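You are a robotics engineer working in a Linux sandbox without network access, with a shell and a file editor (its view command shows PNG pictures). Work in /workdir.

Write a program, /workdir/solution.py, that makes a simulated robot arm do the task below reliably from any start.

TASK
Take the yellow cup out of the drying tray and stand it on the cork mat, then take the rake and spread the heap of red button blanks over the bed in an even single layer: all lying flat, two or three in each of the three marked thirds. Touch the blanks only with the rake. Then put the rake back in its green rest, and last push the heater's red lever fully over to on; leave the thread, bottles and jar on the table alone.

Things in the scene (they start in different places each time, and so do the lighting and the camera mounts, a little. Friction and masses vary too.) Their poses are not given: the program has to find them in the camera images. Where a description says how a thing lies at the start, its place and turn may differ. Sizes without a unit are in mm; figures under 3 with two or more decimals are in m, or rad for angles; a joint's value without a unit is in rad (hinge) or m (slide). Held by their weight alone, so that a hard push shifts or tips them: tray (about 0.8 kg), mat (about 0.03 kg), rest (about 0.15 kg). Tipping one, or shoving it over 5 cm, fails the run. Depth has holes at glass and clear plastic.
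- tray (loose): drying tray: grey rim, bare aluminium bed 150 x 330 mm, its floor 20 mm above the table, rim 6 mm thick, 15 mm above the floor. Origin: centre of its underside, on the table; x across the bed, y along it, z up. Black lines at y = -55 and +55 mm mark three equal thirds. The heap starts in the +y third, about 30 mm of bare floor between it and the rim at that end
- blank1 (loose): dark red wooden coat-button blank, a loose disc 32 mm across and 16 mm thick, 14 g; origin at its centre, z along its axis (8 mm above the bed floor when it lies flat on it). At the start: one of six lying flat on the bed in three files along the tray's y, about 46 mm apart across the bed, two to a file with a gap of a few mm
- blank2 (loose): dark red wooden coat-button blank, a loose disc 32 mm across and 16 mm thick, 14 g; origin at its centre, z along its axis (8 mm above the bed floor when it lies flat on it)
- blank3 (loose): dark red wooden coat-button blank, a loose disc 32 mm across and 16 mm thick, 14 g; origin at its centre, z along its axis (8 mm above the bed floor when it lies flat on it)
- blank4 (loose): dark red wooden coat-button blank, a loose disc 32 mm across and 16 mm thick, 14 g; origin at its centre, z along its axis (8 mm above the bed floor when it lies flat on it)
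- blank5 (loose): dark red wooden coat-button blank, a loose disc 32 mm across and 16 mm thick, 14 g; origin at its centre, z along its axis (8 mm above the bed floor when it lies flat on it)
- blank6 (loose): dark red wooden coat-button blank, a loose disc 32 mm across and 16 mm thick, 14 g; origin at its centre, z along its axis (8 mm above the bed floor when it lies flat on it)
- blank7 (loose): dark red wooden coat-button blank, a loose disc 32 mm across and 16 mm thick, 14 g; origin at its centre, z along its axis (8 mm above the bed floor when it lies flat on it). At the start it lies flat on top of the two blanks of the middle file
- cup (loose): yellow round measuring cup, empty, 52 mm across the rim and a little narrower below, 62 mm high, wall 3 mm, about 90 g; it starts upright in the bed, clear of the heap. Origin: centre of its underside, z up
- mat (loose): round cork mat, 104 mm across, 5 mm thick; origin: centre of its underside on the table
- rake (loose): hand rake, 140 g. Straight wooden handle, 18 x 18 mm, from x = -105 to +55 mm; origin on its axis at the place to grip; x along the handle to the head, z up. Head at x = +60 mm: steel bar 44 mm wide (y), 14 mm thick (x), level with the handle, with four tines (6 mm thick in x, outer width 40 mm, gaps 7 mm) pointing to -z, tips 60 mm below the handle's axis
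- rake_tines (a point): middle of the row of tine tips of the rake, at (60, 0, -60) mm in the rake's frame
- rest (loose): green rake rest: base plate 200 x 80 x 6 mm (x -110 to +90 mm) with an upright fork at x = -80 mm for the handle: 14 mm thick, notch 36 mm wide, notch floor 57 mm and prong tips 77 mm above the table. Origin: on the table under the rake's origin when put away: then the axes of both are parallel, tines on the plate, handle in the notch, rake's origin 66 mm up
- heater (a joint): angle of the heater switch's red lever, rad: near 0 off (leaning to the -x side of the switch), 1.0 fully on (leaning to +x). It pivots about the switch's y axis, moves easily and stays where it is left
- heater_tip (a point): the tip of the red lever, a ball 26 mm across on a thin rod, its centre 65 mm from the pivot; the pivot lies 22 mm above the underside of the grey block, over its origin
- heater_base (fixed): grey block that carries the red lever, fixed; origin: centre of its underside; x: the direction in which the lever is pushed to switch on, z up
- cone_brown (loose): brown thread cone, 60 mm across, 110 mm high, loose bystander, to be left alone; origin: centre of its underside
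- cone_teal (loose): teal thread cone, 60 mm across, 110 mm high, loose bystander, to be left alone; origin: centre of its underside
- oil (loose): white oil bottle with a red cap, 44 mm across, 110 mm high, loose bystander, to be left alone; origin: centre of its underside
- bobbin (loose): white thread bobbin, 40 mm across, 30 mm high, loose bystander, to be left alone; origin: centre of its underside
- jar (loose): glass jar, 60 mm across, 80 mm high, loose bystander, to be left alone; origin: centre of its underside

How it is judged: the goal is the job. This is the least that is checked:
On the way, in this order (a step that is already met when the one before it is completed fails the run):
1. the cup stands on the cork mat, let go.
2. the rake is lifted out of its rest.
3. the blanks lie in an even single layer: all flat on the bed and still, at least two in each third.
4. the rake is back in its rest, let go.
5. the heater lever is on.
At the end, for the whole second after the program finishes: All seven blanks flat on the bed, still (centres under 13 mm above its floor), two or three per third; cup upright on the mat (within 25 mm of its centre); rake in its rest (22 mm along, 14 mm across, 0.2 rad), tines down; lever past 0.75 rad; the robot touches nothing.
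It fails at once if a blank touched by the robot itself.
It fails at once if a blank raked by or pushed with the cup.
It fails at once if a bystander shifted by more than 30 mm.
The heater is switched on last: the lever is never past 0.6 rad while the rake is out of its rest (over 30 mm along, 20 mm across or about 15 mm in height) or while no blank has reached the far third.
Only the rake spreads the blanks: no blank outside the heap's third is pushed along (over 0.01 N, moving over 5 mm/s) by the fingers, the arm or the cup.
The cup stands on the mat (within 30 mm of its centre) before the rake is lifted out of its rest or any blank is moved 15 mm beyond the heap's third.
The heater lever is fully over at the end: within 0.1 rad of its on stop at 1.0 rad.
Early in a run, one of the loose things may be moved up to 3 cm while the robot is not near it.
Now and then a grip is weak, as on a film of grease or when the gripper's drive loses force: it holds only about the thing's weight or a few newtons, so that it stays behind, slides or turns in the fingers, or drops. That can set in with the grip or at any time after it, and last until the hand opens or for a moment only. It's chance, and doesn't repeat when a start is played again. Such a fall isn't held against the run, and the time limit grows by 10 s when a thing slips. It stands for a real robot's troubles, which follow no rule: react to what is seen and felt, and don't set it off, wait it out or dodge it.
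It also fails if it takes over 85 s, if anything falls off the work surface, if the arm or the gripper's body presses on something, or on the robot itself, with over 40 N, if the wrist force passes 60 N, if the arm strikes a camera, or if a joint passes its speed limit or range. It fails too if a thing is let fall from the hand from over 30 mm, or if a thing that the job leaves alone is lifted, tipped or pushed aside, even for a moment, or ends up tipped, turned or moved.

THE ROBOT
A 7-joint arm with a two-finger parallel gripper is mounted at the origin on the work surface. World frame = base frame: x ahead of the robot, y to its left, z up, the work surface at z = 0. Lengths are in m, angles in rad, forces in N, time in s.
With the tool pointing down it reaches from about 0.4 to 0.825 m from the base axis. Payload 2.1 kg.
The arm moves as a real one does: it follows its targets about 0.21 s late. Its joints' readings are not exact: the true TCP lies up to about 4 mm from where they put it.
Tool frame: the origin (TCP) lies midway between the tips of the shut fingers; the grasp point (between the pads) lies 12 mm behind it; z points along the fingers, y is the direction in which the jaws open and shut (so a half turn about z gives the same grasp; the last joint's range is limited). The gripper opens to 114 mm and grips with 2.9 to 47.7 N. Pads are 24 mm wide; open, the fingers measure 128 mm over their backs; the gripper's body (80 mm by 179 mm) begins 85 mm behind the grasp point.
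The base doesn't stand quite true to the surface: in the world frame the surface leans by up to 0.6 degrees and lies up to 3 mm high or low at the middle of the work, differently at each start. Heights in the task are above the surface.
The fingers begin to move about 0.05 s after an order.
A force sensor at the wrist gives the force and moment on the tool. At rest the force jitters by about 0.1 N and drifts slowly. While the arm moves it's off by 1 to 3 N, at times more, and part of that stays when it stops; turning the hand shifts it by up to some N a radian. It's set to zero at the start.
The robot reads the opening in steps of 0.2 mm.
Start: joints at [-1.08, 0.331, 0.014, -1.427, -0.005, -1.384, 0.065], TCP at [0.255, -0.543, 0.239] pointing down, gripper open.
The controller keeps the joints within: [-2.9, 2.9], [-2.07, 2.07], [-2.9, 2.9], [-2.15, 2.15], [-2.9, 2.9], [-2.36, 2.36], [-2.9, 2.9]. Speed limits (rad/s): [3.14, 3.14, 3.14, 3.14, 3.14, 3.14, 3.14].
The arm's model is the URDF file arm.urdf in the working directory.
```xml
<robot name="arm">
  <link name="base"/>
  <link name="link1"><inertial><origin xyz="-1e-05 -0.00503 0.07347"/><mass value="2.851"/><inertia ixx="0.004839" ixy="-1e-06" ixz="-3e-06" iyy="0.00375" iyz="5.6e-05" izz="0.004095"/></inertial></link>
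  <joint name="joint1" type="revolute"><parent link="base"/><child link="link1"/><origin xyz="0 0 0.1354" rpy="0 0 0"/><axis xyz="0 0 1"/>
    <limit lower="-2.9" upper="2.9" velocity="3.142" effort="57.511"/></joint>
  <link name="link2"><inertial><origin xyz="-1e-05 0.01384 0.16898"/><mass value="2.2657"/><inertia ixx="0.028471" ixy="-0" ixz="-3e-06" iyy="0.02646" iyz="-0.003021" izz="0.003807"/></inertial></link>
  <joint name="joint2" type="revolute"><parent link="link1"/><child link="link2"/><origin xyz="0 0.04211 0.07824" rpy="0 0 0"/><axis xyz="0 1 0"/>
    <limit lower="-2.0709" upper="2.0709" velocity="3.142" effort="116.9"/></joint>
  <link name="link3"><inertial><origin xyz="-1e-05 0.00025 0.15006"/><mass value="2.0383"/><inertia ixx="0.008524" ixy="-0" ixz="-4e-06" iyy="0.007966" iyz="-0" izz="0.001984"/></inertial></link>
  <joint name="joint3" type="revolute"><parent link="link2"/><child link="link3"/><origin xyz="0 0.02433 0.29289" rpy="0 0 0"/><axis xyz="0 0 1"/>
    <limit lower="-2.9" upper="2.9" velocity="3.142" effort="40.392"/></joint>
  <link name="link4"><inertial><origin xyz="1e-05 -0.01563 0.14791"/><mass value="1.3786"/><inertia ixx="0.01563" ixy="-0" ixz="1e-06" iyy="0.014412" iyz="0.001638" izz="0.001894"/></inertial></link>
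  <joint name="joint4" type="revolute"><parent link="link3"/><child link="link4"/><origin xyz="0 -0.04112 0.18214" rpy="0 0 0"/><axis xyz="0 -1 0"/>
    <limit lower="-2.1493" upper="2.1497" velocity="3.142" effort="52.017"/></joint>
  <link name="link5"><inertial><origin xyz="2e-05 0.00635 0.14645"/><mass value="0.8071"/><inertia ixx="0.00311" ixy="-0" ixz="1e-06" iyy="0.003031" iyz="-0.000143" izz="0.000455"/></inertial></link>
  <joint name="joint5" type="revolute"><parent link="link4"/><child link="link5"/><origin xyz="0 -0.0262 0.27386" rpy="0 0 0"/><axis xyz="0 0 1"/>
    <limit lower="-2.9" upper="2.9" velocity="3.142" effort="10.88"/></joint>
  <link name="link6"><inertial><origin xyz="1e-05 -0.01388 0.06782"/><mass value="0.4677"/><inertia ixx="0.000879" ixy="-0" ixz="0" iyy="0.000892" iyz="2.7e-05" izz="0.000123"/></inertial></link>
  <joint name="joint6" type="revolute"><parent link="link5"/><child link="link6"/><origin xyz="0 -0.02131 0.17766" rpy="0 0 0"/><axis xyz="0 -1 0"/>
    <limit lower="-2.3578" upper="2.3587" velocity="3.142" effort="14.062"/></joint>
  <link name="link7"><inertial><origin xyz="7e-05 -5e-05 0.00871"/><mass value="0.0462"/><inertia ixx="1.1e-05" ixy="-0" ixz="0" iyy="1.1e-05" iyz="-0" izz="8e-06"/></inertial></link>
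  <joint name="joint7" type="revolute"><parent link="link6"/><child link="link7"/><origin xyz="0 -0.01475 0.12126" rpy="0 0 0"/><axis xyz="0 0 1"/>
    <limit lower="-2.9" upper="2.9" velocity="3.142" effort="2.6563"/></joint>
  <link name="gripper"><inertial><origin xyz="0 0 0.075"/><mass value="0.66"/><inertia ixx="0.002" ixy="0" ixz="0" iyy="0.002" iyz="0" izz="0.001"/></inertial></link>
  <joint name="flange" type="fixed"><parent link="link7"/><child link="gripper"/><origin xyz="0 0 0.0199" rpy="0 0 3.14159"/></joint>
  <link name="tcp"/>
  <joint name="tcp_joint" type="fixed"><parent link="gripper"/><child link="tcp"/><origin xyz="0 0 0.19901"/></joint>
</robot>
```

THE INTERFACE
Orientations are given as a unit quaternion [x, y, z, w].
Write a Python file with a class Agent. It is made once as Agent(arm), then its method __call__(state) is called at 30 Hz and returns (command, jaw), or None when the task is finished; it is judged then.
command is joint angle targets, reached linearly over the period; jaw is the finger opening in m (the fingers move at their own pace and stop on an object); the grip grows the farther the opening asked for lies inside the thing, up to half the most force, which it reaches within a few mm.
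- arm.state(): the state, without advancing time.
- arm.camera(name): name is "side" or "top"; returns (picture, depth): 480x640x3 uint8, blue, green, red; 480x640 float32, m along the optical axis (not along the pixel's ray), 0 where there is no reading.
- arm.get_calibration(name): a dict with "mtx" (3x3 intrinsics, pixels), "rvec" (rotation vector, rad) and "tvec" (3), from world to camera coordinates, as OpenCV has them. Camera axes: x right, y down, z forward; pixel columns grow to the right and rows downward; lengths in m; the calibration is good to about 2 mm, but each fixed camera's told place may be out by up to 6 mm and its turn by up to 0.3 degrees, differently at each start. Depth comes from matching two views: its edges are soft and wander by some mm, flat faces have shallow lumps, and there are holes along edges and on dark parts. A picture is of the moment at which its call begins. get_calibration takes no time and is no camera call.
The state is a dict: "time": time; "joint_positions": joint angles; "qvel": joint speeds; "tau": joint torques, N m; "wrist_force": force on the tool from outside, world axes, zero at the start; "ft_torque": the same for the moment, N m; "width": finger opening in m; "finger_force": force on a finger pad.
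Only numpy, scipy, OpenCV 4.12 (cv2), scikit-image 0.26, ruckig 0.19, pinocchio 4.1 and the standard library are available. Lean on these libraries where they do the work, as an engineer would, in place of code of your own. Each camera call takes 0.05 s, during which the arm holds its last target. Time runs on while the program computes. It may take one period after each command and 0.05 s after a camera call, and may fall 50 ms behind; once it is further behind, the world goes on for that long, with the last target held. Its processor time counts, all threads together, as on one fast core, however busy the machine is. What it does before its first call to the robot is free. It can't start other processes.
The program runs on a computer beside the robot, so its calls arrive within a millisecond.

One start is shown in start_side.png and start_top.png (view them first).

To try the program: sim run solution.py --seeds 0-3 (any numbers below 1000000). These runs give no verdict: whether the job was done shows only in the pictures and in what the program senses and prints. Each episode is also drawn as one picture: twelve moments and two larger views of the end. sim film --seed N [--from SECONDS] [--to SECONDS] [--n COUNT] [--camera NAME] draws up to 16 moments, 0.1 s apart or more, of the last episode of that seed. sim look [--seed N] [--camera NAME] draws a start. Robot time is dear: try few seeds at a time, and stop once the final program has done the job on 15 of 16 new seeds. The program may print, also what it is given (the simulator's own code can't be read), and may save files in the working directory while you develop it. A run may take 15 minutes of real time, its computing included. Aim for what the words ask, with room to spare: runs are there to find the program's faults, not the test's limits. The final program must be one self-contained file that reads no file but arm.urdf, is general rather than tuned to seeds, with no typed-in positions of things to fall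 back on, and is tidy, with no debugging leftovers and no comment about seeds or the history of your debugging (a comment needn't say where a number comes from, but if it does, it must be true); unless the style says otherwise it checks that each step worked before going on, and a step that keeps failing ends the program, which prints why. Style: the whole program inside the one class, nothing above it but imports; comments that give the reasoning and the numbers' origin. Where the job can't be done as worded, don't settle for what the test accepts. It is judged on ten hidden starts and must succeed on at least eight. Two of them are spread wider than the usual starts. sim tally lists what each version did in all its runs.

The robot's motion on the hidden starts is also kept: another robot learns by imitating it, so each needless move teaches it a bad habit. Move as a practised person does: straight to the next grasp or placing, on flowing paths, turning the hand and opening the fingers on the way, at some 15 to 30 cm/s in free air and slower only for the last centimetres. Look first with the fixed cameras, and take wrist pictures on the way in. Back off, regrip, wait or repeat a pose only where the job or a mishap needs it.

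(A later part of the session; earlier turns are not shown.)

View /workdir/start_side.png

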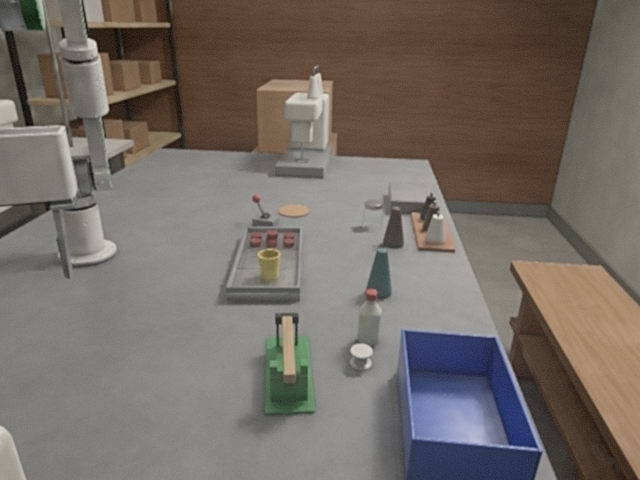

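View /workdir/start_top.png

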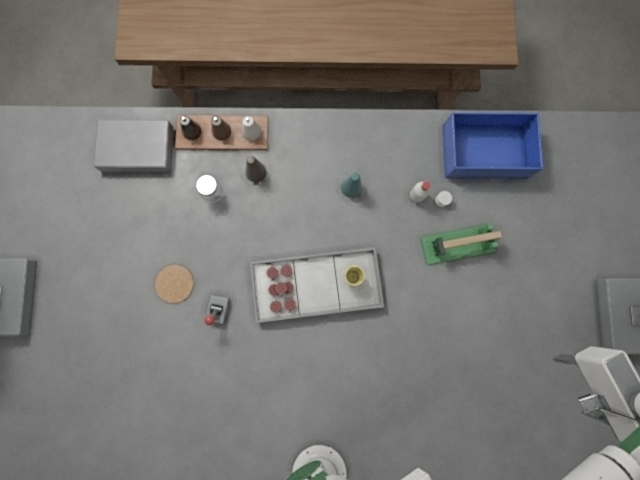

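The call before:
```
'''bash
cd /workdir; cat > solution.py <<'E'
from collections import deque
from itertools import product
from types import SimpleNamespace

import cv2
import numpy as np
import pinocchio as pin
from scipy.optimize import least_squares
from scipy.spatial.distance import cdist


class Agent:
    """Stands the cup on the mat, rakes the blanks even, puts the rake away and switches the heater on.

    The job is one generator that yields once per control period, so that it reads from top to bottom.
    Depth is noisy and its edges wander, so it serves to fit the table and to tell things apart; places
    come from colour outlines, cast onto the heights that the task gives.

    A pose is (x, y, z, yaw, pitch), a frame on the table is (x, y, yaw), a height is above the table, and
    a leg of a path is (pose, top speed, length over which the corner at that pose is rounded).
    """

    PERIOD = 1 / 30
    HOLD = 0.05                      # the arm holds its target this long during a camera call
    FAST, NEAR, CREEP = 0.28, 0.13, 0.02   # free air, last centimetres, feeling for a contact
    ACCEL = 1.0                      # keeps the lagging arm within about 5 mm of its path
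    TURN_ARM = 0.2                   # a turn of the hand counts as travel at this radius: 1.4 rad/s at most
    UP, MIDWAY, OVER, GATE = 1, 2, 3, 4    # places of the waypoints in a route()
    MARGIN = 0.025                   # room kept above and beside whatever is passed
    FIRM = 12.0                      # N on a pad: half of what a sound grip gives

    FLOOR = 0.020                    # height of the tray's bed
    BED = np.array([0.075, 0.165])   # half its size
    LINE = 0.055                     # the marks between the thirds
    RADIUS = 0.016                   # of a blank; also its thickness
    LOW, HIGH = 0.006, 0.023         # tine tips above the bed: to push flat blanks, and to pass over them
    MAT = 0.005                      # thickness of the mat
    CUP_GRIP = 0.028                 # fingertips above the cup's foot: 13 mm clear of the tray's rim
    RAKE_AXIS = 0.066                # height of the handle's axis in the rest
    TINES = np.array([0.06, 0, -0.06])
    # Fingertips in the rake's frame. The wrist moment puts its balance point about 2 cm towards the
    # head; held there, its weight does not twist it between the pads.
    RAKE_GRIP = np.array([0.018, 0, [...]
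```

            costs.append((0.3 * out + np.clip(4 * (out - 0.006), 0, 0.04)).sum(axis=-1))
        return np.min(costs, axis=0)

    def push_stroke(self, flat):
        """The best straight push, found by playing many through with discs that shove one another."""
        turns = np.radians([0, 10, -10, 22, -22, 36, -36, 52, -52])
        first, heading, aside = np.array(list(product(
            range(len(flat)), np.r_[turns + np.pi / 2, turns - np.pi / 2], (0, -0.006, 0.006, -0.012, 0.012)))).T
        way, row = self.unit(heading).T, self.unit(heading + np.pi / 2).T
        start = flat[first.astype(int)] - 0.027 * way + aside[:, None] * row    # 8 mm behind the blank

        def from_tines(discs, middle, row):
            offset = discs - middle[:, None]
            return offset - np.clip((offset * row[:, None]).sum(axis=2, keepdims=True), -0.017, 0.017) * row[:, None]

        def on_bed(middle, row):
            return (abs(middle) + 0.017 * abs(row) < self.BED - 0.008).all(axis=1)

        fits = on_bed(start, row) & (np.linalg.norm(from_tines(flat[None], start, row), axis=2).min(axis=1) > 0.023)
        first, heading, aside, way, row, start = (a[fits] for a in (first, heading, aside, way, row, start))
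        discs = np.repeat(flat[None], len(start), axis=0)
        others = np.arange(len(flat)) != first[:, None]
        alive = np.ones(len(start), bool)
        lengths, costs = np.arange(0.005, 0.24, 0.005), []
        for length in lengths:
            middle = start + length * way
            gap = from_tines(discs, middle, row)
            apart = np.linalg.norm(gap, axis=2, keepdims=True) + 1e-9
            discs = discs + gap / apart * np.maximum(self.RADIUS + 0.003 - apart, 0)
            for _ in range(3):
                gap = discs[:, :, None] - discs[:, None]
                apart = np.hypot(gap[..., 0], gap[..., 1]) + 1e-9
                ahead = (discs * way[:, None]).sum(axis=2)
                overlap = np.maximum(2 * self.RADIUS - apart, 0) * (ahead[:, :, None] > ahead[:, None])
                free = discs + np.einsum("nijk,nij->nik", gap, overlap / apart)
                discs = np.clip(free, self.RADIUS - self.BED, self.BED - self.RADIUS)
            # A stroke ends where blanks would be squeezed, or the tines come near the rim.
            alive &= on_bed(middle, row) & (overlap.max(axis=(1, 2)) < 0.003)
            alive &= np.linalg.norm(from_tines(discs, middle, row), axis=2).min(axis=1) > self.RADIUS + 0.001
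            # Blanks that are shoved at second hand, or off the middle of the tines, go less surely.
            doubt = 0.05 * (np.linalg.norm(discs - flat, axis=2) * others).sum(axis=1) + 0.3 * abs(aside)
            costs.append(np.where(alive, self.unevenness(discs[..., 1]) + doubt + 0.02 * length, np.inf))
        costs = np.array(costs)
        for i in np.argsort(costs.min(axis=0))[:20]:
            if costs[:, i].min() < self.unevenness(flat[:, 1]):
                end = start[i] + lengths[costs[:, i].argmin()] * way[i]
                stroke = self.stroke([start[i], end], heading[i], self.LOW, 0.12)
                if stroke.room > 0.025:
                    return stroke
        raise self.Failure("no stroke of the rake would make the blanks lie more evenly")

    # ------------------------------------------------------------------ the hand

    def grip(self, name, width):
        """Close on a thing; return the view from above that is taken while the fingers travel."""
        yield from self.wait(0.12)    # the fingers need longer to close than the arm to finish arriving
        for _ in range(3):
            self.jaw = width - 0.014    # well inside the thing: full force
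            yield
            view = self.look("top")
            yield from self.wait(0.7, lambda: self.state["finger_force"] > self.FIRM)
            yield
            if abs(self.state["width"] - width) > 0.005:
                raise self.Mishap(f"the fingers missed the {name}")
            if self.state["finger_force"] > self.FIRM:
                break
            self.say(f"the grip on the {name} is weak")
            yield from self.let_go(width + 0.02)
        else:
            raise self.Failure(f"the fingers do not grip the {name} firmly")
        self.held = SimpleNamespace(name=name, width=self.state["width"], parts=[])
        return view

    def let_go(self, opening):
        self.held, self.jaw = None, opening
        clear = min(self.state["width"] + 0.012, opening - 0.002)
        yield from self.wait(0.8, lambda: self.state["width"] > clear)
        if self.state["width"] <= clear:
            raise self.Failure("the fingers do not open")

    def lower(self, goal, early=0, legs=()):
        """Bring the held thing down until it is felt to stand; `early` is how much sooner that may be."""
        # Heights are good to about 3 mm; creeping keeps the lagging arm from pressing with over 10 N.
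        legs = [*legs, (self.raised(goal, 0.006 + early), 0.1, 0), (self.raised(goal, -0.012), self.CREEP, 0)]
        if not (yield from self.move(legs, limit=8, feel=(np.array([0, 0, 1]), 2.2))):
            self.say(f"the {self.held.name} was not felt to touch down")

    def step_aside(self, size):
        """Let go and take the arm out of the top camera's view of what lies within `size` of the hand."""
        self.held, self.jaw = None, max(self.jaw, self.state["width"] + 0.03)
        spot = self.pose[:2].copy()
        away = -1 if spot[1] > -0.1 else 1
        y = spot[1] + away * (size + 0.16)
        # The wrist is a third of the way up to the camera, so it appears 1.6 times as far out as it is.
        y = y if y * away > 0 else y / 1.6
        goal = np.array([np.clip(spot[0], 0.45, 0.6), y, 0, self.pose[3], 0])
        goal[2] = max(self.clear_height(self.pose, goal), 0.14)
        up = np.r_[spot, goal[2], self.pose[3:]]
        yield from self.move([(up, self.FAST, 0.03), (goal, self.FAST, 0)], limit=30)
        yield from self.wait(0.25)

    # ------------------------------------------------------------------ motion

    def surface(self, xy):
        return self.table[:2] @ xy[:2] + self.table[2]

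    def at(self, xy, height, yaw, pitch=0.0):
        """The arm's pose for a place seen by the top camera."""
        return np.r_[xy[:2] + self.offset, self.surface(xy) + height, yaw, pitch]

    @staticmethod
    def raised(pose, by):
        return pose + np.array([0, 0, by, 0, 0])

    def clear_height(self, start, goal):
        """The lowest z at which the hand and what it holds pass over everything between two poses."""
        z = 0
        for point, radius in [(np.zeros(3), self.jaw / 2 + 0.015)] + (self.held.parts if self.held else []):
            a, b = (self.placement(pose, roll=np.pi).act(point) for pose in (start, goal))
            line, offset = (b - a)[:2], self.obstacles[:, :2] - a[:2]
            offset = offset - np.outer(np.clip(offset @ line / (line @ line + 1e-9), 0, 1), line)
            tallest = self.obstacles[np.linalg.norm(offset, axis=1) < radius + self.MARGIN, 2].max(initial=0)
            z = max(z, tallest + self.MARGIN + max(start[2] - a[2], goal[2] - b[2]))
        return z + max(self.surface(start), self.surface(goal))

    def route(self, goal, rise, drop):
        """Legs to the goal: straight up by `rise`, over what is in the way, straight down by `drop`."""
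        start = self.pose + self.ease
        midway = (start + goal) / 2
        # With the hand pointing down the elbow reaches its limit 0.4 m from the base: go round that.
        ends = min(np.linalg.norm(start[:2]), np.linalg.norm(goal[:2]))
        midway[:2] *= max(1, min(0.45, ends + 0.02) / np.linalg.norm(midway[:2]))
        cruise = max(self.clear_height(start, midway), self.clear_height(midway, goal))
        up, over = start.copy(), goal.copy()
        up[2] = max(cruise, start[2] + 1.6 * rise)
        over[2] = max(cruise, goal[2] + drop + 0.025)
        midway[2] = (up[2] + over[2]) / 2
        climbs = up[2] > start[2] + 0.005
        return [(self.raised(start, rise), self.FAST, 0.005) if rise else None,
                (up, self.FAST, 0.05) if climbs else None,
                (midway, self.FAST, 0.1),
                (over, self.FAST, 0.05),
                (self.raised(goal, drop), 0.2, 0),
                (goal, self.NEAR, 0)]

    def plan(self, legs):
        """Times and poses along the legs, corners rounded, going on smoothly from the present motion."""
        scale = np.array([1, 1, 1, self.TURN_ARM, self.TURN_ARM])
        corners, speeds, cuts = [self.pose * scale], [], [0.0]
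        legs = [(pose * scale, speed, cut) for pose, speed, cut in filter(None, legs)]
        moving = np.linalg.norm(self.velocity * scale)
        if moving > 0.01:
            lead = 0.6 * moving ** 2 / self.ACCEL    # a little over the braking distance
            way = self.velocity * scale / moving
            ahead = (legs[0][0] - corners[0]) @ way
            lead = min(lead, 0.8 * ahead) if ahead > 0.7 * np.linalg.norm(legs[0][0] - corners[0]) else lead
            legs.insert(0, (corners[0] + way * lead, moving, lead))
        for point, speed, cut in legs:
            if np.linalg.norm(point - corners[-1]) > 1e-3:
                corners.append(point)
                speeds.append(speed)
                cuts.append(cut)
        if not speeds:
            return np.array([0, self.PERIOD]), np.array([self.pose, self.pose])
        corners, cuts = np.array(corners), np.r_[cuts[:-1], 0]
        lengths = np.linalg.norm(np.diff(corners, axis=0), axis=1)
        ways = np.diff(corners, axis=0) / lengths[:, None]
        share = np.minimum(1, lengths / (cuts[:-1] + cuts[1:] + 1e-9))    # two roundings share a short leg
        points, limits, grain = [corners[:1]], [speeds[:1]], 4e-4
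        for i, way in enumerate(ways):
            corner, cut = corners[i + 1], cuts[i + 1]
            enter = corner - way * cut * share[i]
            n = int(np.linalg.norm(enter - points[-1][-1]) / grain)
            if n:
                points.append(np.linspace(points[-1][-1], enter, n + 1)[1:])
                limits.append(np.full(n, speeds[i]))
            if cut:
                leave = corner + ways[i + 1] * cut * share[i + 1]
                n = int(cut * (share[i] + share[i + 1]) / grain) + 2
                u = np.linspace(0, 1, n + 1)[1:, None]
                points.append((1 - u) ** 2 * enter + 2 * u * (1 - u) * corner + u ** 2 * leave)
                limits.append(np.linspace(speeds[i], speeds[i + 1], n))
        points, limits = np.vstack(points), np.concatenate(limits)
        steps = np.linalg.norm(np.diff(points, axis=0), axis=1) + 1e-9
        bend = np.linalg.norm(np.diff(np.diff(points, axis=0) / steps[:, None], axis=0), axis=1) / steps[1:]
        # Squared speed: capped by each leg and each bend, then by speeding up and by braking.
        square = np.minimum(limits ** 2, np.r_[max(moving, 0.005) ** 2, self.ACCEL / (bend + 1e-6), 0])
        gain = 2 * self.ACCEL * np.r_[0, np.cumsum(steps)]
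        square = np.minimum.accumulate(square - gain) + gain
        square = np.minimum.accumulate((square + gain)[::-1])[::-1] - gain
        speed = np.sqrt(np.maximum(square, 0))
        return np.r_[0, np.cumsum(2 * steps / (speed[1:] + speed[:-1]))], points / scale

    def move(self, legs, upto=None, limit=10, feel=None):
        """Follow the legs, or leave them in mid-flight at the one numbered `upto` to take a picture.

        A force over `limit` is a bump. With feel = (direction, force), such a force on the last leg
        ends the move, and True is returned.
        """
        times, poses = self.plan(legs)

        def passing(leg):
            return times[np.linalg.norm(poses[:, :3] - leg[0][:3], axis=1).argmin()]

        def pose_at(time):
            return np.array([np.interp(time, times, axis) for axis in poses.T])

        end = times[-1] if upto is None else passing(legs[upto])
        feel_from = passing(legs[-2]) if feel else np.inf
        # Half of a camera call's standstill is made up before it and half after, to keep the flow.
        clock = self.HOLD / 2 * self.velocity.any()
        self.ease = np.zeros(5)
        while clock < end:
            clock += self.PERIOD
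            if upto is not None and clock >= end:
                clock += self.HOLD / 2
            self.velocity = (pose_at(clock + 0.005) - pose_at(clock - 0.005)) / 0.01
            self.aim(pose_at(clock))
            yield
            if self.held and self.state["width"] < self.held.width - 0.006:
                name, self.held = self.held.name, None
                raise self.Mishap(f"the {name} has slipped out of the fingers")
            # The sensor's offset wanders by a few newtons, so a push is read against the last second.
            forces = np.array(self.forces)
            push = forces[-2:].mean(axis=0) - np.median(forces, axis=0)
            felt = clock > feel_from and push[:len(feel[0])] @ feel[0] > feel[1]
            if felt or np.linalg.norm(push) > limit:
                # The target has run ahead of the arm; taking it back ends the pressing.
                self.velocity = np.zeros(5)
                self.aim(self.pose_of(self.hand(self.state)))
                if felt:
                    return True
                raise self.Mishap(f"bumped into something with {np.linalg.norm(push):.0f} N")
        if upto is None:
            self.velocity = np.zeros(5)
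        return False

    def halt(self):
        speed = np.linalg.norm(self.velocity[:3])
        yield from self.move([(self.pose + self.velocity * 0.8 * speed / self.ACCEL, self.FAST, 0)])

    def wait(self, seconds, until=lambda: False):
        end = self.state["time"] + seconds
        while self.state["time"] < end and not until():
            yield

    def aim(self, pose):
        """Set the joint targets for a pose of the hand, by Newton steps from the last targets."""
        goal = self.placement(pose, roll=np.pi)
        weight = np.array([1, 1, 1, 0.1, 0.1, 0.1])    # at the edge of reach, tilt rather than miss
        low, high = self.model.lowerPositionLimit + 0.05, self.model.upperPositionLimit - 0.05
        high[3] = -0.2    # never straighten the elbow
        q = self.q
        for _ in range(4):
            jac = pin.computeFrameJacobian(self.model, self.data, q, self.tcp, pin.LOCAL_WORLD_ALIGNED)
            now = pin.updateFramePlacement(self.model, self.data, self.tcp)
            error = weight * np.r_[goal.translation - now.translation, pin.log3(goal.rotation @ now.rotation.T)]
            jac = weight[:, None] * jac
            jac[:, 2] = 0    # the spare joint stays put, which keeps the elbow up
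            for _ in range(2):    # the second pass does without the joints that the first drove to a limit
                step = jac.T @ np.linalg.solve(jac @ jac.T + 1e-5 * np.eye(6), error)
                jac[:, (q + step < low) | (q + step > high)] = 0
            q = np.clip(q + step, low, high)
        step = q - self.q
        self.q = self.q + step / max(1, abs(step).max() / (2.5 * self.PERIOD))    # the limit is 3.14 rad/s
        self.pose = pose

    def hand(self, state):
        pin.framesForwardKinematics(self.model, self.data, np.asarray(state["joint_positions"], float))
        return self.data.oMf[self.tcp].copy()

    # ------------------------------------------------------------------ geometry

    @staticmethod
    def placement(pose, roll=0.0):
        """A pose as a transform; the hand, whose z points down, has a roll of pi."""
        return pin.SE3(pin.rpy.rpyToMatrix(roll, pose[4], pose[3]), np.array(pose[:3], float))

    def pose_of(self, placement):
        """A transform as a pose, with the yaw that keeps the last joint within half a turn of zero."""
        _, pitch, yaw = pin.rpy.matrixToRpy(placement.rotation)
        x, y, z = placement.translation
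        return np.array([x, y, z, self.nearest(yaw, np.arctan2(y, x), 2 * np.pi), pitch])

    @staticmethod
    def unit(angle):
        return np.array([np.cos(angle), np.sin(angle)])

    @staticmethod
    def nearest(angle, to, period=np.pi):
        return to + (angle - to + period / 2) % period - period / 2

    def to_world(self, frame, points):
        return np.asarray(points) @ [self.unit(frame[2]), self.unit(frame[2] + np.pi / 2)] + frame[:2]

    def to_local(self, frame, points):
        return (points - frame[:2]) @ np.transpose([self.unit(frame[2]), self.unit(frame[2] + np.pi / 2)])

    def off_box(self, frame, size, points):
        """How far points lie outside (+) or inside (-) a rectangle's outline."""
        return (abs(self.to_local(frame, points)) - np.divide(size, 2)).max(axis=1)

    def fit_box(self, points, size, rough=None):
        """The frame of a rectangle fitted to an outline, and the share of the outline that agrees."""
        centre, sides, degrees = cv2.minAreaRect(np.float32(points if rough is None else rough))
        guess = np.r_[centre, np.radians(degrees) + ((sides[0] > sides[1]) != (size[0] > size[1])) * np.pi / 2, 0]
        # The fourth unknown is the blur, which swells or shrinks an outline all round.
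        fit = least_squares(lambda p: self.off_box(p, size, points) - p[3], guess, loss="cauchy",
                            f_scale=0.002, x_scale=[1, 1, 10, 1], max_nfev=15)
        return fit.x[:3], np.mean(abs(fit.fun) < 0.004) * (abs(fit.x[3]) < 0.006)

    # ------------------------------------------------------------------ pictures

    def make_camera(self, name):
        calibration = self.arm.get_calibration(name)
        rotation = cv2.Rodrigues(np.asarray(calibration["rvec"], float))[0]
        to_pixel = np.asarray(calibration["mtx"], float) @ rotation
        to_ray = np.linalg.inv(to_pixel)
        v, u = np.mgrid[:480, :640]
        return SimpleNamespace(centre=-rotation.T @ np.ravel(calibration["tvec"]), to_pixel=to_pixel, to_ray=to_ray,
                               rays=np.float32(np.dstack([u, v, np.ones_like(u)]) @ to_ray.T), plane=None)

    @staticmethod
    def fit_table(cam, picture, depth):
        """The table as this camera sees it (z = plane . [x, y, 1]), and the gains that make it mid grey."""
        points = (cam.centre + cam.rays[::4, ::4] * depth[::4, ::4, None]).reshape(-1, 3)
        near = (points[:, 0] > 0.25) & (np.hypot(points[:, 0], points[:, 1]) < 0.85) & (abs(points[:, 2]) < 0.02)
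        points, colours = points[near], picture[::4, ::4].reshape(-1, 3)[near]
        terms = np.c_[points[:, :2], np.ones(len(points))]
        keep = np.ones(len(points), bool)
        for _ in range(4):
            cam.plane = np.linalg.lstsq(terms[keep], points[keep, 2], rcond=None)[0]
            keep = abs(points[:, 2] - terms @ cam.plane) < 0.006    # twice the noise of the depth
        cam.gain = 128 / np.median(colours[keep], axis=0)
        cam.normal = np.r_[-cam.plane[:2], 1]
        cam.above = cam.centre @ cam.normal - cam.plane[2]
        cam.fall = cam.rays @ np.float32(cam.normal)

    def look(self, name):
        cam = self.cameras[name]
        hand = self.hand(self.arm.state())
        picture, depth = self.arm.camera(name)
        if cam.plane is None:
            self.fit_table(cam, picture, depth)
        picture = cv2.transform(picture, np.diag(cam.gain))
        hue, sat, value = cv2.split(cv2.cvtColor(picture, cv2.COLOR_BGR2HSV))
        height = np.where(depth > 0, np.float32(cam.above) + cam.fall * depth, np.float32(np.nan))
        return SimpleNamespace(cam=cam, hand=hand, picture=picture, hue=hue, sat=sat, value=value,
                               depth=depth, height=height)

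    @staticmethod
    def coloured(view, low, high, sat=45):
        """Mask of an OpenCV hue range. As measured: red 0, cork 13, wood 16, yellow 21, green 63."""
        above, below = view.hue >= low, view.hue <= high
        return (above & below if low < high else above | below) & (view.sat > sat)

    @staticmethod
    def cloud(view, pixels):
        depth = view.depth[pixels]
        return (view.cam.centre + view.cam.rays[pixels] * depth[:, None])[depth > 0]

    @staticmethod
    def unproject(cam, pixels, height):
        pixels = np.atleast_2d(pixels)
        rays = np.c_[pixels, np.ones(len(pixels))] @ cam.to_ray.T
        return cam.centre[:2] + rays[:, :2] * ((height - cam.above) / (rays @ cam.normal))[:, None]

    @staticmethod
    def project(cam, xy, height):
        xy = np.atleast_2d(xy)
        pixels = (np.c_[xy, height + xy @ cam.plane[:2] + cam.plane[2]] - cam.centre) @ cam.to_pixel.T
        return pixels[:, :2] / pixels[:, 2:]

    def overhead(self, view, layer, frame, half, height):
        """A layer of the view on a level rectangle, in 1 mm cells, rows along the frame's x."""
        cells = np.round(2000 * np.asarray(half)).astype(int)
        signs = np.array([[-1, -1], [1, -1], [1, 1], [-1, 1]])
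        pixels = self.project(view.cam, self.to_world(frame, signs * half), height)
        warp = cv2.getPerspectiveTransform(np.float32((signs + 1) / 2 * cells)[:, ::-1].copy(), np.float32(pixels))
        return cv2.warpPerspective(np.float32(layer), warp, (cells[1] + 1, cells[0] + 1),
                                   flags=cv2.INTER_LINEAR | cv2.WARP_INVERSE_MAP)

    def blobs(self, view, mask, least):
        """The patches of a mask that have `least` pixels and lie on the table within the arm's reach."""
        found = []
        for contour in cv2.findContours(np.uint8(mask), cv2.RETR_EXTERNAL, cv2.CHAIN_APPROX_NONE)[0]:
            if len(contour) < 12 or cv2.contourArea(contour) < least:
                continue
            u, v, w, h = cv2.boundingRect(contour)
            rows, cols = np.nonzero(cv2.drawContours(np.zeros((h, w), np.uint8), [contour], 0, 1, -1, offset=(-u, -v)))
            pixels = (rows + v, cols + u)
            heights = view.height[pixels][view.depth[pixels] > 0]
            if len(heights) < 5:
                continue
            low, height, top = np.percentile(heights, [10, 50, 90])
            outline, middle = contour[:, 0], np.array([cols.mean() + u, rows.mean() + v])
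            xy = self.unproject(view.cam, middle, height)[0]
            if low > -0.02 and np.linalg.norm(xy) < 0.9:
                sides = cv2.minAreaRect(np.float32(self.unproject(view.cam, outline, height)))[1]
                found.append(SimpleNamespace(pixels=pixels, outline=outline, middle=middle, xy=xy, height=height,
                                             top=top, length=max(sides), width=min(sides),
                                             hue=np.median(view.hue[pixels])))
        return sorted(found, key=lambda blob: -len(blob.pixels[0]))

    # ------------------------------------------------------------------ finding things

    def cup_blob(self, view, hue):
        # The rake's handle comes close in hue, but is long and never as saturated.
        for blob in self.blobs(view, self.coloured(view, hue, 34, 35), 100):
            if 0.035 < blob.width and 0.02 < blob.top < 0.18 and np.percentile(view.sat[blob.pixels], 90) > 90:
                return blob
        return None

    def find_cup(self, view):
        blob = self.cup_blob(view, self.cup_hue)
        if blob is None:
            return None
        in_tray = self.off_box(self.tray, 2 * self.BED, blob.xy[None])[0] < 0
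        base = self.FLOOR if in_tray else self.MAT * (np.linalg.norm(blob.xy - self.mat) < 0.052)
        # Upright, it is mostly seen down its inside; on its side it is a hump 50 mm high.
        return SimpleNamespace(xy=self.unproject(view.cam, blob.middle, base + 0.04)[0], base=base,
                               upright=blob.height < base + 0.036, blob=blob)

    def cup_from_side(self, view):
        """The middle of the cup's near wall as (x, y, height)."""
        blob = self.cup_blob(view, self.cup_hue)
        if blob is None:
            return None
        depth = view.depth[blob.pixels]
        point = view.cam.centre + view.cam.to_ray @ np.r_[blob.middle, 1] * np.median(depth[depth > 0])
        return np.r_[point[:2], point @ view.cam.normal - view.cam.plane[2]]

    def cup_foot(self):
        view = self.look("side")
        self.seen_from = view.hand.translation
        seen = self.cup_from_side(view)
        return None if seen is None or self.side_bias is None else seen - self.side_bias

    def mat_blob(self, view, hue):
        for blob in self.blobs(view, self.coloured(view, 7, hue), 400):
            if blob.height < 0.014 and 0.085 < blob.length < 0.116:
                return blob
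        return None

    def find_mat(self, view):
        blob = self.mat_blob(view, self.cup_hue)
        if blob is None:
            return None
        # The robust loss passes over the parts of the outline made by the cup or the arm. The outline
        # runs through the last pixels inside, 1 mm short of the 52 mm radius.
        points = self.unproject(view.cam, blob.outline, self.MAT)
        fit = least_squares(lambda centre: np.linalg.norm(points - centre, axis=1) - 0.051,
                            cv2.minEnclosingCircle(np.float32(points))[0], loss="cauchy", f_scale=0.002)
        return fit.x if np.mean(abs(fit.fun) < 0.003) > 0.45 else None

    def find_tray(self, view):
        """Grey on grey, so found by height: the wander of its long outline averages out."""
        mask = cv2.morphologyEx(np.uint8((view.height > 0.012) & (view.height < 0.1)), cv2.MORPH_CLOSE, np.ones((3, 3)))
        red = self.coloured(view, 170, 6)
        for blob in self.blobs(view, cv2.morphologyEx(mask, cv2.MORPH_OPEN, np.ones((4, 4)), anchor=(-1, -1))
                               if False else mask, 4000):
            reds = np.transpose(blob.pixels)[red[blob.pixels], ::-1]
            if blob.height > 0.035 or len(reds) < 200:
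                continue
            # A window 85 mm wide fits the tray but none of the neighbours that may have merged with it.
            core = np.zeros_like(mask)
            core[blob.pixels] = 1
            core = cv2.findNonZero(cv2.erode(core, cv2.getStructuringElement(cv2.MORPH_ELLIPSE, (31, 31))))
            if core is None:
                continue
            tray, share = self.fit_box(self.unproject(view.cam, blob.outline, 0.028), 2 * self.BED + 0.012,
                                       rough=self.unproject(view.cam, core[:, 0], 0.028))
            if self.tray is not None:
                tray[2] = self.nearest(tray[2], self.tray[2])
            elif self.to_local(tray, self.unproject(view.cam, reds, 0.03))[:, 1].mean() < 0:
                tray[2] += np.pi    # the heap marks the +y end
            if share > 0.5:
                return tray
        return None

    def find_blanks(self, view):
        """The centres of the flat blanks, and the blanks that lie on others, lean or stand on their rim."""
        half = self.BED + 0.01
        redness = self.overhead(view, np.float32(view.picture) @ np.float32([0.5, -1.5, 1]), self.tray, half, 0.029)
        mask = redness > max(0.5 * np.percentile(redness, 95), 10)    # the blanks cover 8 % of the window
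        height = self.overhead(view, np.nan_to_num(view.height, nan=0.033), self.tray, half, 0.036)
        height = cv2.GaussianBlur(height, (0, 0), 3)
        disc = np.float32(cv2.getStructuringElement(cv2.MORPH_ELLIPSE, (33, 33)))
        disc /= disc.sum()
        left = np.float32(mask)    # red that no blank accounts for yet
        filled = cv2.filter2D(left, -1, disc)

        def patches(where, least):
            count, labels, stats, centres = cv2.connectedComponentsWithStats(np.uint8(where))
            return [(labels == i, centres[i]) for i in range(1, count) if stats[i, cv2.CC_STAT_AREA] > least]

        # Flat blanks read 35 mm high, within 4 mm; whatever is not flat reaches 50 mm.
        tall = [centre for _, centre in patches(mask & (height > 0.0425), 30)]
        for centre in tall:
            cv2.circle(left, np.round(centre).astype(int), 16, 0, -1)
        free, flat = np.uint8(filled > 0.8), []
        while len(flat) + len(tall) < 7:
            gain = (cv2.filter2D(left, -1, disc) + filled - 1) * free
            cell = np.unravel_index(gain.argmax(), gain.shape)[::-1]
            if gain.max() < 0.2:
                break
            flat.append(cell)
            cv2.circle(left, cell, 16, 0, -1)
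            cv2.circle(free, cell, 26, 0, -1)
        if len(flat) + len(tall) < 7:    # on its rim a blank is a narrow bar, which the depth may miss
            tall += [centre for _, centre in patches(cv2.erode(left, np.ones((7, 7))), 100)]

        # Settle the circles on the outline, each part of which belongs to the nearest blank.
        centres = np.array(flat + tall, float).reshape(-1, 2)
        edge = np.argwhere(mask & (cv2.erode(np.uint8(mask), None) == 0))[:, ::-1]
        for _ in range(6 if flat else 0):
            distance = cdist(edge, centres)
            radius = np.median(distance.min(axis=1))
            for i in range(len(flat)):
                mine = (distance.argmin(axis=1) == i) & (abs(distance[:, i] - radius) < 4)
                normals = (edge[mine] - centres[i]) / distance[mine, i, None]
                centres[i] += np.linalg.solve(normals.T @ normals + np.eye(2), normals.T @ (distance[mine, i] - radius))

        raised, red = [], np.argwhere(mask)[:, ::-1]
        for i in range(len(flat), len(centres)):
            distance = cdist(red, centres)
            own = red[(distance.argmin(axis=1) == i) & (distance[:, i] < 24)]
            spread, axes = np.linalg.eigh(np.cov(own.T))
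            # A bar of 16 by 32 mm, blurred, has a variance across it of under half that along it.
            raised.append(SimpleNamespace(xy=own.mean(axis=0)[::-1] / 1000 - half,
                                          axle=axes[::-1, 0] if spread[0] < 0.6 * spread[1] else None))
        return centres[:len(flat), ::-1] / 1000 - half, raised

    def find_rest(self, view):
        for blob in self.blobs(view, self.coloured(view, 45, 78), 700):
            fork = np.transpose(blob.pixels)[view.height[blob.pixels] > 0.04, ::-1]
            if blob.height < 0.03 and 0.185 < blob.length < 0.26 and len(fork) > 10:
                plate, share = self.fit_box(self.unproject(view.cam, blob.outline, 0.006), (0.2, 0.08))
                if np.median(self.to_local(plate, self.unproject(view.cam, fork, 0.06))[:, 0]) > 0:
                    plate[2] += np.pi
                if share > 0.3:    # the rest of the outline is the fork's and the handle's
                    return np.r_[self.to_world(plate, [0.01, 0]), plate[2]]
        return None

    def find_rake(self, view):
        """The rake, in its rest or wherever it has fallen, from the 158 mm of wood behind its head."""
        for blob in self.blobs(view, self.coloured(view, 10, 27, 35), 150):
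            if not (0.12 < blob.length < 0.18 and blob.width < 0.035):
                continue
            # Its top face, as a height that rises evenly along the handle.
            pixels = np.transpose(blob.pixels)[:, ::-1] - blob.middle
            axis = np.linalg.svd(pixels, full_matrices=False)[2][0]
            heights = view.height[blob.pixels]
            known = np.isfinite(heights)
            level, rise = least_squares(lambda p: p[0] + p[1] * pixels[known] @ axis - heights[known], [blob.height, 0],
                                        loss="cauchy", f_scale=0.003, x_scale=[1, 0.03]).x
            ends = np.percentile(pixels @ axis, [0, 100])
            slope = np.arcsin(np.clip(rise * np.ptp(ends) / 0.158, -1, 1))
            seated = abs(slope) < 0.1 and abs(level - 0.074) < 0.008 and np.linalg.norm(blob.xy - self.rest[:2]) < 0.06
            if seated:
                level, rise, slope = self.RAKE_AXIS + 0.008, 0, 0
            outline = self.unproject(view.cam, blob.outline, level - 0.004 + rise * (blob.outline - blob.middle) @ axis)
            wood, _ = self.fit_box(outline, (0.158 * np.cos(slope), 0.018))
            way = np.diff(self.unproject(view.cam, blob.middle + np.outer(ends, axis), level), axis=0)[0]
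            wood[2] = self.nearest(wood[2], np.arctan2(way[1], way[0]))

            def head_at(sign):
                # Just beyond the head's end of the wood lies the dark steel bar, as high as the handle.
                bar = self.to_world(wood, [(sign * 0.086 * np.cos(slope), y) for y in np.linspace(-0.016, 0.016, 9)])
                top = level + sign * 0.086 * np.sin(slope)
                u, v = np.clip(np.round(self.project(view.cam, bar, top)).astype(int), 0, [639, 479]).T
                return -view.value[v, u].mean() / 60 + np.nan_to_num(view.height[v, u] - top, nan=-0.02).mean() / 0.04

            sign = np.sign(np.cos(wood[2] - self.rest[2])) if seated else max((1, -1), key=head_at)
            frame = np.r_[self.to_world(wood, [sign * 0.026 * np.cos(slope), 0]), wood[2] + (sign < 0) * np.pi]
            height = level - 0.008 + sign * 0.026 * np.sin(slope)
            on_bed = self.off_box(self.tray, 2 * self.BED, self.to_world(frame, [[0.06, 0]]))[0] < 0
            red = self.cloud(view, self.coloured(view, 170, 6, 60))
            beside = np.linalg.norm(red[:, :2] - self.to_world(frame, self.RAKE_GRIP[:2]), axis=1) < 0.045
            return SimpleNamespace(
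                frame=frame, height=height, pitch=-sign * slope,
                # On its tines the head is 57 mm up; on its side or back, at most 22 mm.
                upright=height + sign * 0.06 * np.sin(slope) - self.FLOOR * on_bed > 0.042,
                # The task allows 22 mm along, 14 mm across and 0.2 rad.
                in_rest=bool(seated and (abs(self.to_local(self.rest, frame[:2])) < [0.017, 0.011]).all()
                             and abs(self.nearest(frame[2] - self.rest[2], 0, 2 * np.pi)) < 0.15),
                blanks_beside=np.percentile(red[beside, 2], 90) - self.surface(frame) if beside.sum() > 10 else 0)
        return None

    def rake_in_hand(self):
        """The handle from the side, against where the grip should put it: its tail's x, its z and pitch."""
        view = self.look("side")
        rake = view.hand * self.held.grip.inverse()
        points = (self.cloud(view, self.coloured(view, 7, 24, 40)) - rake.translation) @ rake.rotation
        points[:, 0] -= self.RAKE_GRIP[0]
        points = points[(abs(points[:, 1]) < 0.025) & (np.linalg.norm(points, axis=1) < 0.15)][:, [0, 2]]
        if len(points) < 60:
            return None
        line = cv2.fitLine(np.float32(points * 1000), cv2.DIST_WELSCH, 5, 0.01, 0.01).ravel()
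        way = line[:2] * np.sign(line[0])
        normal = np.array([-way[1], way[0]])
        off = line[2:] @ normal / 1000
        wood = points[abs(points @ normal - off) < 0.015] @ way
        if len(wood) < 60 or np.ptp(wood) < 0.08:
            return None
        return np.array([np.percentile(wood, 5), off, -np.arctan2(way[1], way[0])])

    def find_heater(self, view):
        """The switch's frame: the turn about the red ball at which its block fits the raised patch below."""
        best, most = None, 20
        height = self.PIVOT + self.LEVER * np.cos(self.LEAN)
        for blob in self.blobs(view, self.coloured(view, 170, 6, 60), 25):
            if not (0.06 < blob.top < 0.102 and blob.length < 0.036):    # the oil bottle's cap is at 110 mm
                continue
            ball = self.unproject(view.cam, blob.middle, height)[0]
            block = np.uint8(~(view.height < 0.011))
            edge = np.argwhere(block > cv2.erode(block, None))[:, ::-1]
            edge = edge[np.linalg.norm(edge - blob.middle, axis=1) > 8]    # leave out the ball's own outline
            edge = self.unproject(view.cam, edge, 0.018)
            edge = edge[np.linalg.norm(edge - ball, axis=1) < 0.08]
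            # In the pictures the block is 70 by 50 mm and the ball 21 to 30 mm behind its middle.
            for yaw, behind in product(np.arange(-np.pi, np.pi, 0.03), (0.022, 0.026, 0.03)):
                frame = np.r_[ball + behind * self.unit(yaw), yaw]
                agree = np.exp(-(self.off_box(frame, (0.068, 0.048), edge) / 0.004) ** 2).sum()
                if agree > most:
                    best, most = frame, agree
        return best

    def lever_is_over(self, view):
        """Whether the side camera sees the ball at the on end; the stop that was felt tells the rest."""
        ball = self.to_world(self.heater, [self.LEVER * np.sin(self.LEAN), 0])
        u, v = np.round(self.project(view.cam, ball, self.PIVOT + self.LEVER * np.cos(self.LEAN))[0]).astype(int)
        # 5 pixels are 15 mm there, about what the two cameras may disagree by; the ball covers 50.
        return self.coloured(view, 170, 6, 60)[max(v - 5, 0):v + 6, max(u - 5, 0):u + 6].sum() > 15

    def find_obstacles(self, view):
        """(x, y, height) of what stands on the table, without the arm, the cup and the rake."""
        arm = cv2.dilate(np.uint8(view.height > 0.15), np.ones((11, 11)))
        mask = (view.height > 0.015) & (arm == 0)
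        mask[1::2], mask[:, 1::2] = False, False
        points = np.c_[self.cloud(view, mask)[:, :2], view.height[mask]]
        in_tray = self.off_box(self.tray, 2 * self.BED + 0.012, points[:, :2]) < 0
        points[in_tray, 2] = np.minimum(points[in_tray, 2], self.FLOOR + 2 * self.RADIUS)
        rake = self.off_box(np.r_[self.to_world(self.rest, [0.02, 0]), self.rest[2]], (0.15, 0.08), points[:, :2]) < 0
        return points[~rake & (np.linalg.norm(points[:, :2], axis=1) < 0.95)]
E
python3 - <<'E'
s=open('/workdir/solution.py').read()
s=s.replace('''        for blob in self.blobs(view, cv2.morphologyEx(mask, cv2.MORPH_OPEN, np.ones((4, 4)), anchor=(-1, -1))
                               if False else mask, 4000):''','''        for blob in self.blobs(view, cv2.morphologyEx(mask, cv2.MORPH_OPEN, np.ones((3, 3))), 4000):''')
s=s.replace('''        self.velocity = np.zeros(5)
        self.offset''','''        self.velocity = np.zeros(5)
        self.ease = np.zeros(5)
        self.offset''')
open('/workdir/solution.py','w').write(s)
E
cat > dev/t1.py <<'E'
from off import *
T=[]
for k in range(8):
    arm,a=load(k); a.state=arm.state(); t=time.process_time(); v=a.survey(); t=time.process_time()-t
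    tm=[]
    def tt(f,*x):
        t=time.process_time(); r=f(*x); tm.append(round((time.process_time()-t)*1000)); return r
    cup=tt(a.find_cup,v); rake=tt(a.find_rake,v); B,R=tt(a.find_blanks,v); tt(a.find_heater,v); tt(a.find_tray,v); tt(a.find_rest,v); tt(a.find_mat,v)
    print(k,round(t*1000),tm,'tray',a.tray,'heater',a.heater,'cup',cup.xy,cup.upright,round(cup.blob.height,4),round(cup.blob.top,4),a.side_bias,len(a.obstacles),a.cup_hue)
    print('    ',rake,a.to_local(a.rest,rake.frame[:2]),len(B),R)
    im=cv2.resize(v.picture,None,fx=8,fy=8,interpolation=cv2.INTER_CUBIC)
    draw(a,v,im,a.heater,(.07,.05),.022,(0,255,0),S=8)
    u,w=(a.project(v.cam,a.heater[:2],.03)[0]*8).astype(int);T.append(cv2.convertScaleAbs(im[w-200:w+200,u-200:u+200],alpha=1.4))
cv2.imwrite('pics/a.png',np.vstack([np.hstack(T[:4]),np.hstack(T[4:])]))
E
sed -i 's/a.project(v.cam,np.c_\[P,np.full(4,h)\])/a.project(v.cam,P,h)/; s/a.project(v.cam,np.c_\[P,np.full(30,h)\])/a.project(v.cam,P,h)/' dev/off.py; OMP_NUM_THREADS=1 python3 dev/t1.py
```

View /workdir/pics/a.png

```text
0 67 [2, 11, 29, 19, 9, 5, 4] tray [0.4756 0.07   0.035 ] heater [ 0.582   0.3973 -0.0216] cup [0.488  0.0332] True 0.0364 0.0569 [0.0037 0.0013 0.0339] 4134 16.5
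     namespace(frame=array([ 0.5496, -0.407 ,  1.322 ]), height=np.float64(0.066), pitch=np.float64(0.0), upright=np.True_, in_rest=True, blanks_beside=0) [ 0.0057 -0.0008] 6 [namespace(xy=array([-0.0056,  0.0971]), axle=array([-0.1461, -0.9893]))]
1 56 [1, 9, 25, 20, 10, 4, 4] tray [0.6075 0.1491 0.1784] heater [0.4509 0.43   0.1584] cup [0.6284 0.0998] True 0.0404 0.0642 [ 0.0036 -0.0209  0.0325] 4027 21.0
     namespace(frame=array([ 0.4562, -0.4166,  1.7351]), height=np.float64(0.066), pitch=np.float64(-0.0), upright=np.True_, in_rest=True, blanks_beside=0) [-0.0072  0.0008] 6 [namespace(xy=array([-0.0004,  0.0964]), axle=array([-0.0541, -0.9985]))]
2 54 [1, 9, 24, 18, 9, 4, 4] tray [ 0.5742 -0.1188  6.1212] heater [0.3954 0.4644 0.5184] cup [ 0.5802 -0.1654] True 0.0385 0.0607 [-0.003  -0.0036  0.0404] 4065 17.0
     namespace(frame=array([ 0.4843, -0.5263,  1.4003]), height=np.float64(0.066), pitch=np.float64(0.0), upright=np.True_, in_rest=True, blanks_beside=0) [-0.0055 -0.0031] 6 [namespace(xy=array([-0.0044,  0.0968]), axle=array([ 0.1979, -0.9802]))]
3 54 [1, 7, 23, 18, 9, 5, 4] tray [0.6121 0.1103 6.0966] heater [0.4393 0.3224 0.0084] cup [0.5835 0.0603] True 0.0391 0.0597 [-0.0074 -0.0118  0.0384] 4028 18.0
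     namespace(frame=array([ 0.4946, -0.311 ,  1.6377]), height=np.float64(0.066), pitch=np.float64(-0.0), upright=np.True_, in_rest=True, blanks_beside=0) [-0.0057  0.0017] 6 [namespace(xy=array([0.0065, 0.0981]), axle=array([-0.0771, -0.997 ]))]
4 52 [1, 9, 23, 17, 8, 4, 4] tray [0.583  0.1377 6.2006] heater [ 0.4313  0.2291 -0.3516] cup [0.5797 0.0583] True 0.0374 0.0607 [-0.0045 -0.0059  0.0398] 4106 17.5
     namespace(frame=array([ 0.5609, -0.2952,  1.4194]), height=np.float64(0.066), pitch=np.float64(0.0), upright=np.True_, in_rest=True, blanks_beside=0) [-0.0065  0.001 ] 6 [namespace(xy=array([0.0113, 0.0968]), axle=array([-0.0422, -0.9991]))]
5 56 [2, 8, 22, 17, 9, 3, 4] tray [ 0.5928 -0.0973  6.1124] heater [ 0.3974  0.4048 -0.1116] cup [ 0.613  -0.1684] True 0.0456 0.0631 [-0.0022 -0.0072  0.0332] 4049 16.5
     namespace(frame=array([ 0.3896, -0.4399,  1.8266]), height=np.float64(0.066), pitch=np.float64(-0.0), upright=np.True_, in_rest=True, blanks_beside=0) [ 0.0052 -0.0001] 6 [namespace(xy=array([0.0024, 0.0957]), axle=array([ 0.1225, -0.9925]))]
6 52 [1, 7, 23, 17, 9, 4, 4] tray [ 0.5877 -0.0518  6.2317] heater [ 0.5714  0.2891 -0.2916] cup [ 0.5848 -0.0934] True 0.0412 0.0594 [ 0.0027 -0.0125  0.0255] 4173 18.0
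     namespace(frame=array([ 0.5441, -0.4488,  1.4263]), height=np.float64(0.066), pitch=np.float64(0.0), upright=np.True_, in_rest=True, blanks_beside=0) [ 0.0025 -0.0006] 6 [namespace(xy=array([-0.0027,  0.0953]), axle=array([ 0.0013, -1.    ]))]
7 53 [2, 9, 23, 17, 8, 4, 3] tray [0.5594 0.1239 6.177 ] heater [ 0.4019  0.2233 -0.0516] cup [0.5207 0.0275] True 0.0388 0.0583 [-0.0022  0.0007  0.0356] 4116 19.0
     namespace(frame=array([ 0.5844, -0.2975,  1.6056]), height=np.float64(0.066), pitch=np.float64(-0.0), upright=np.True_, in_rest=True, blanks_beside=0) [0.0029 0.0017] 6 [namespace(xy=array([0.0049, 0.0973]), axle=array([ 0.1444, -0.9895]))]
```

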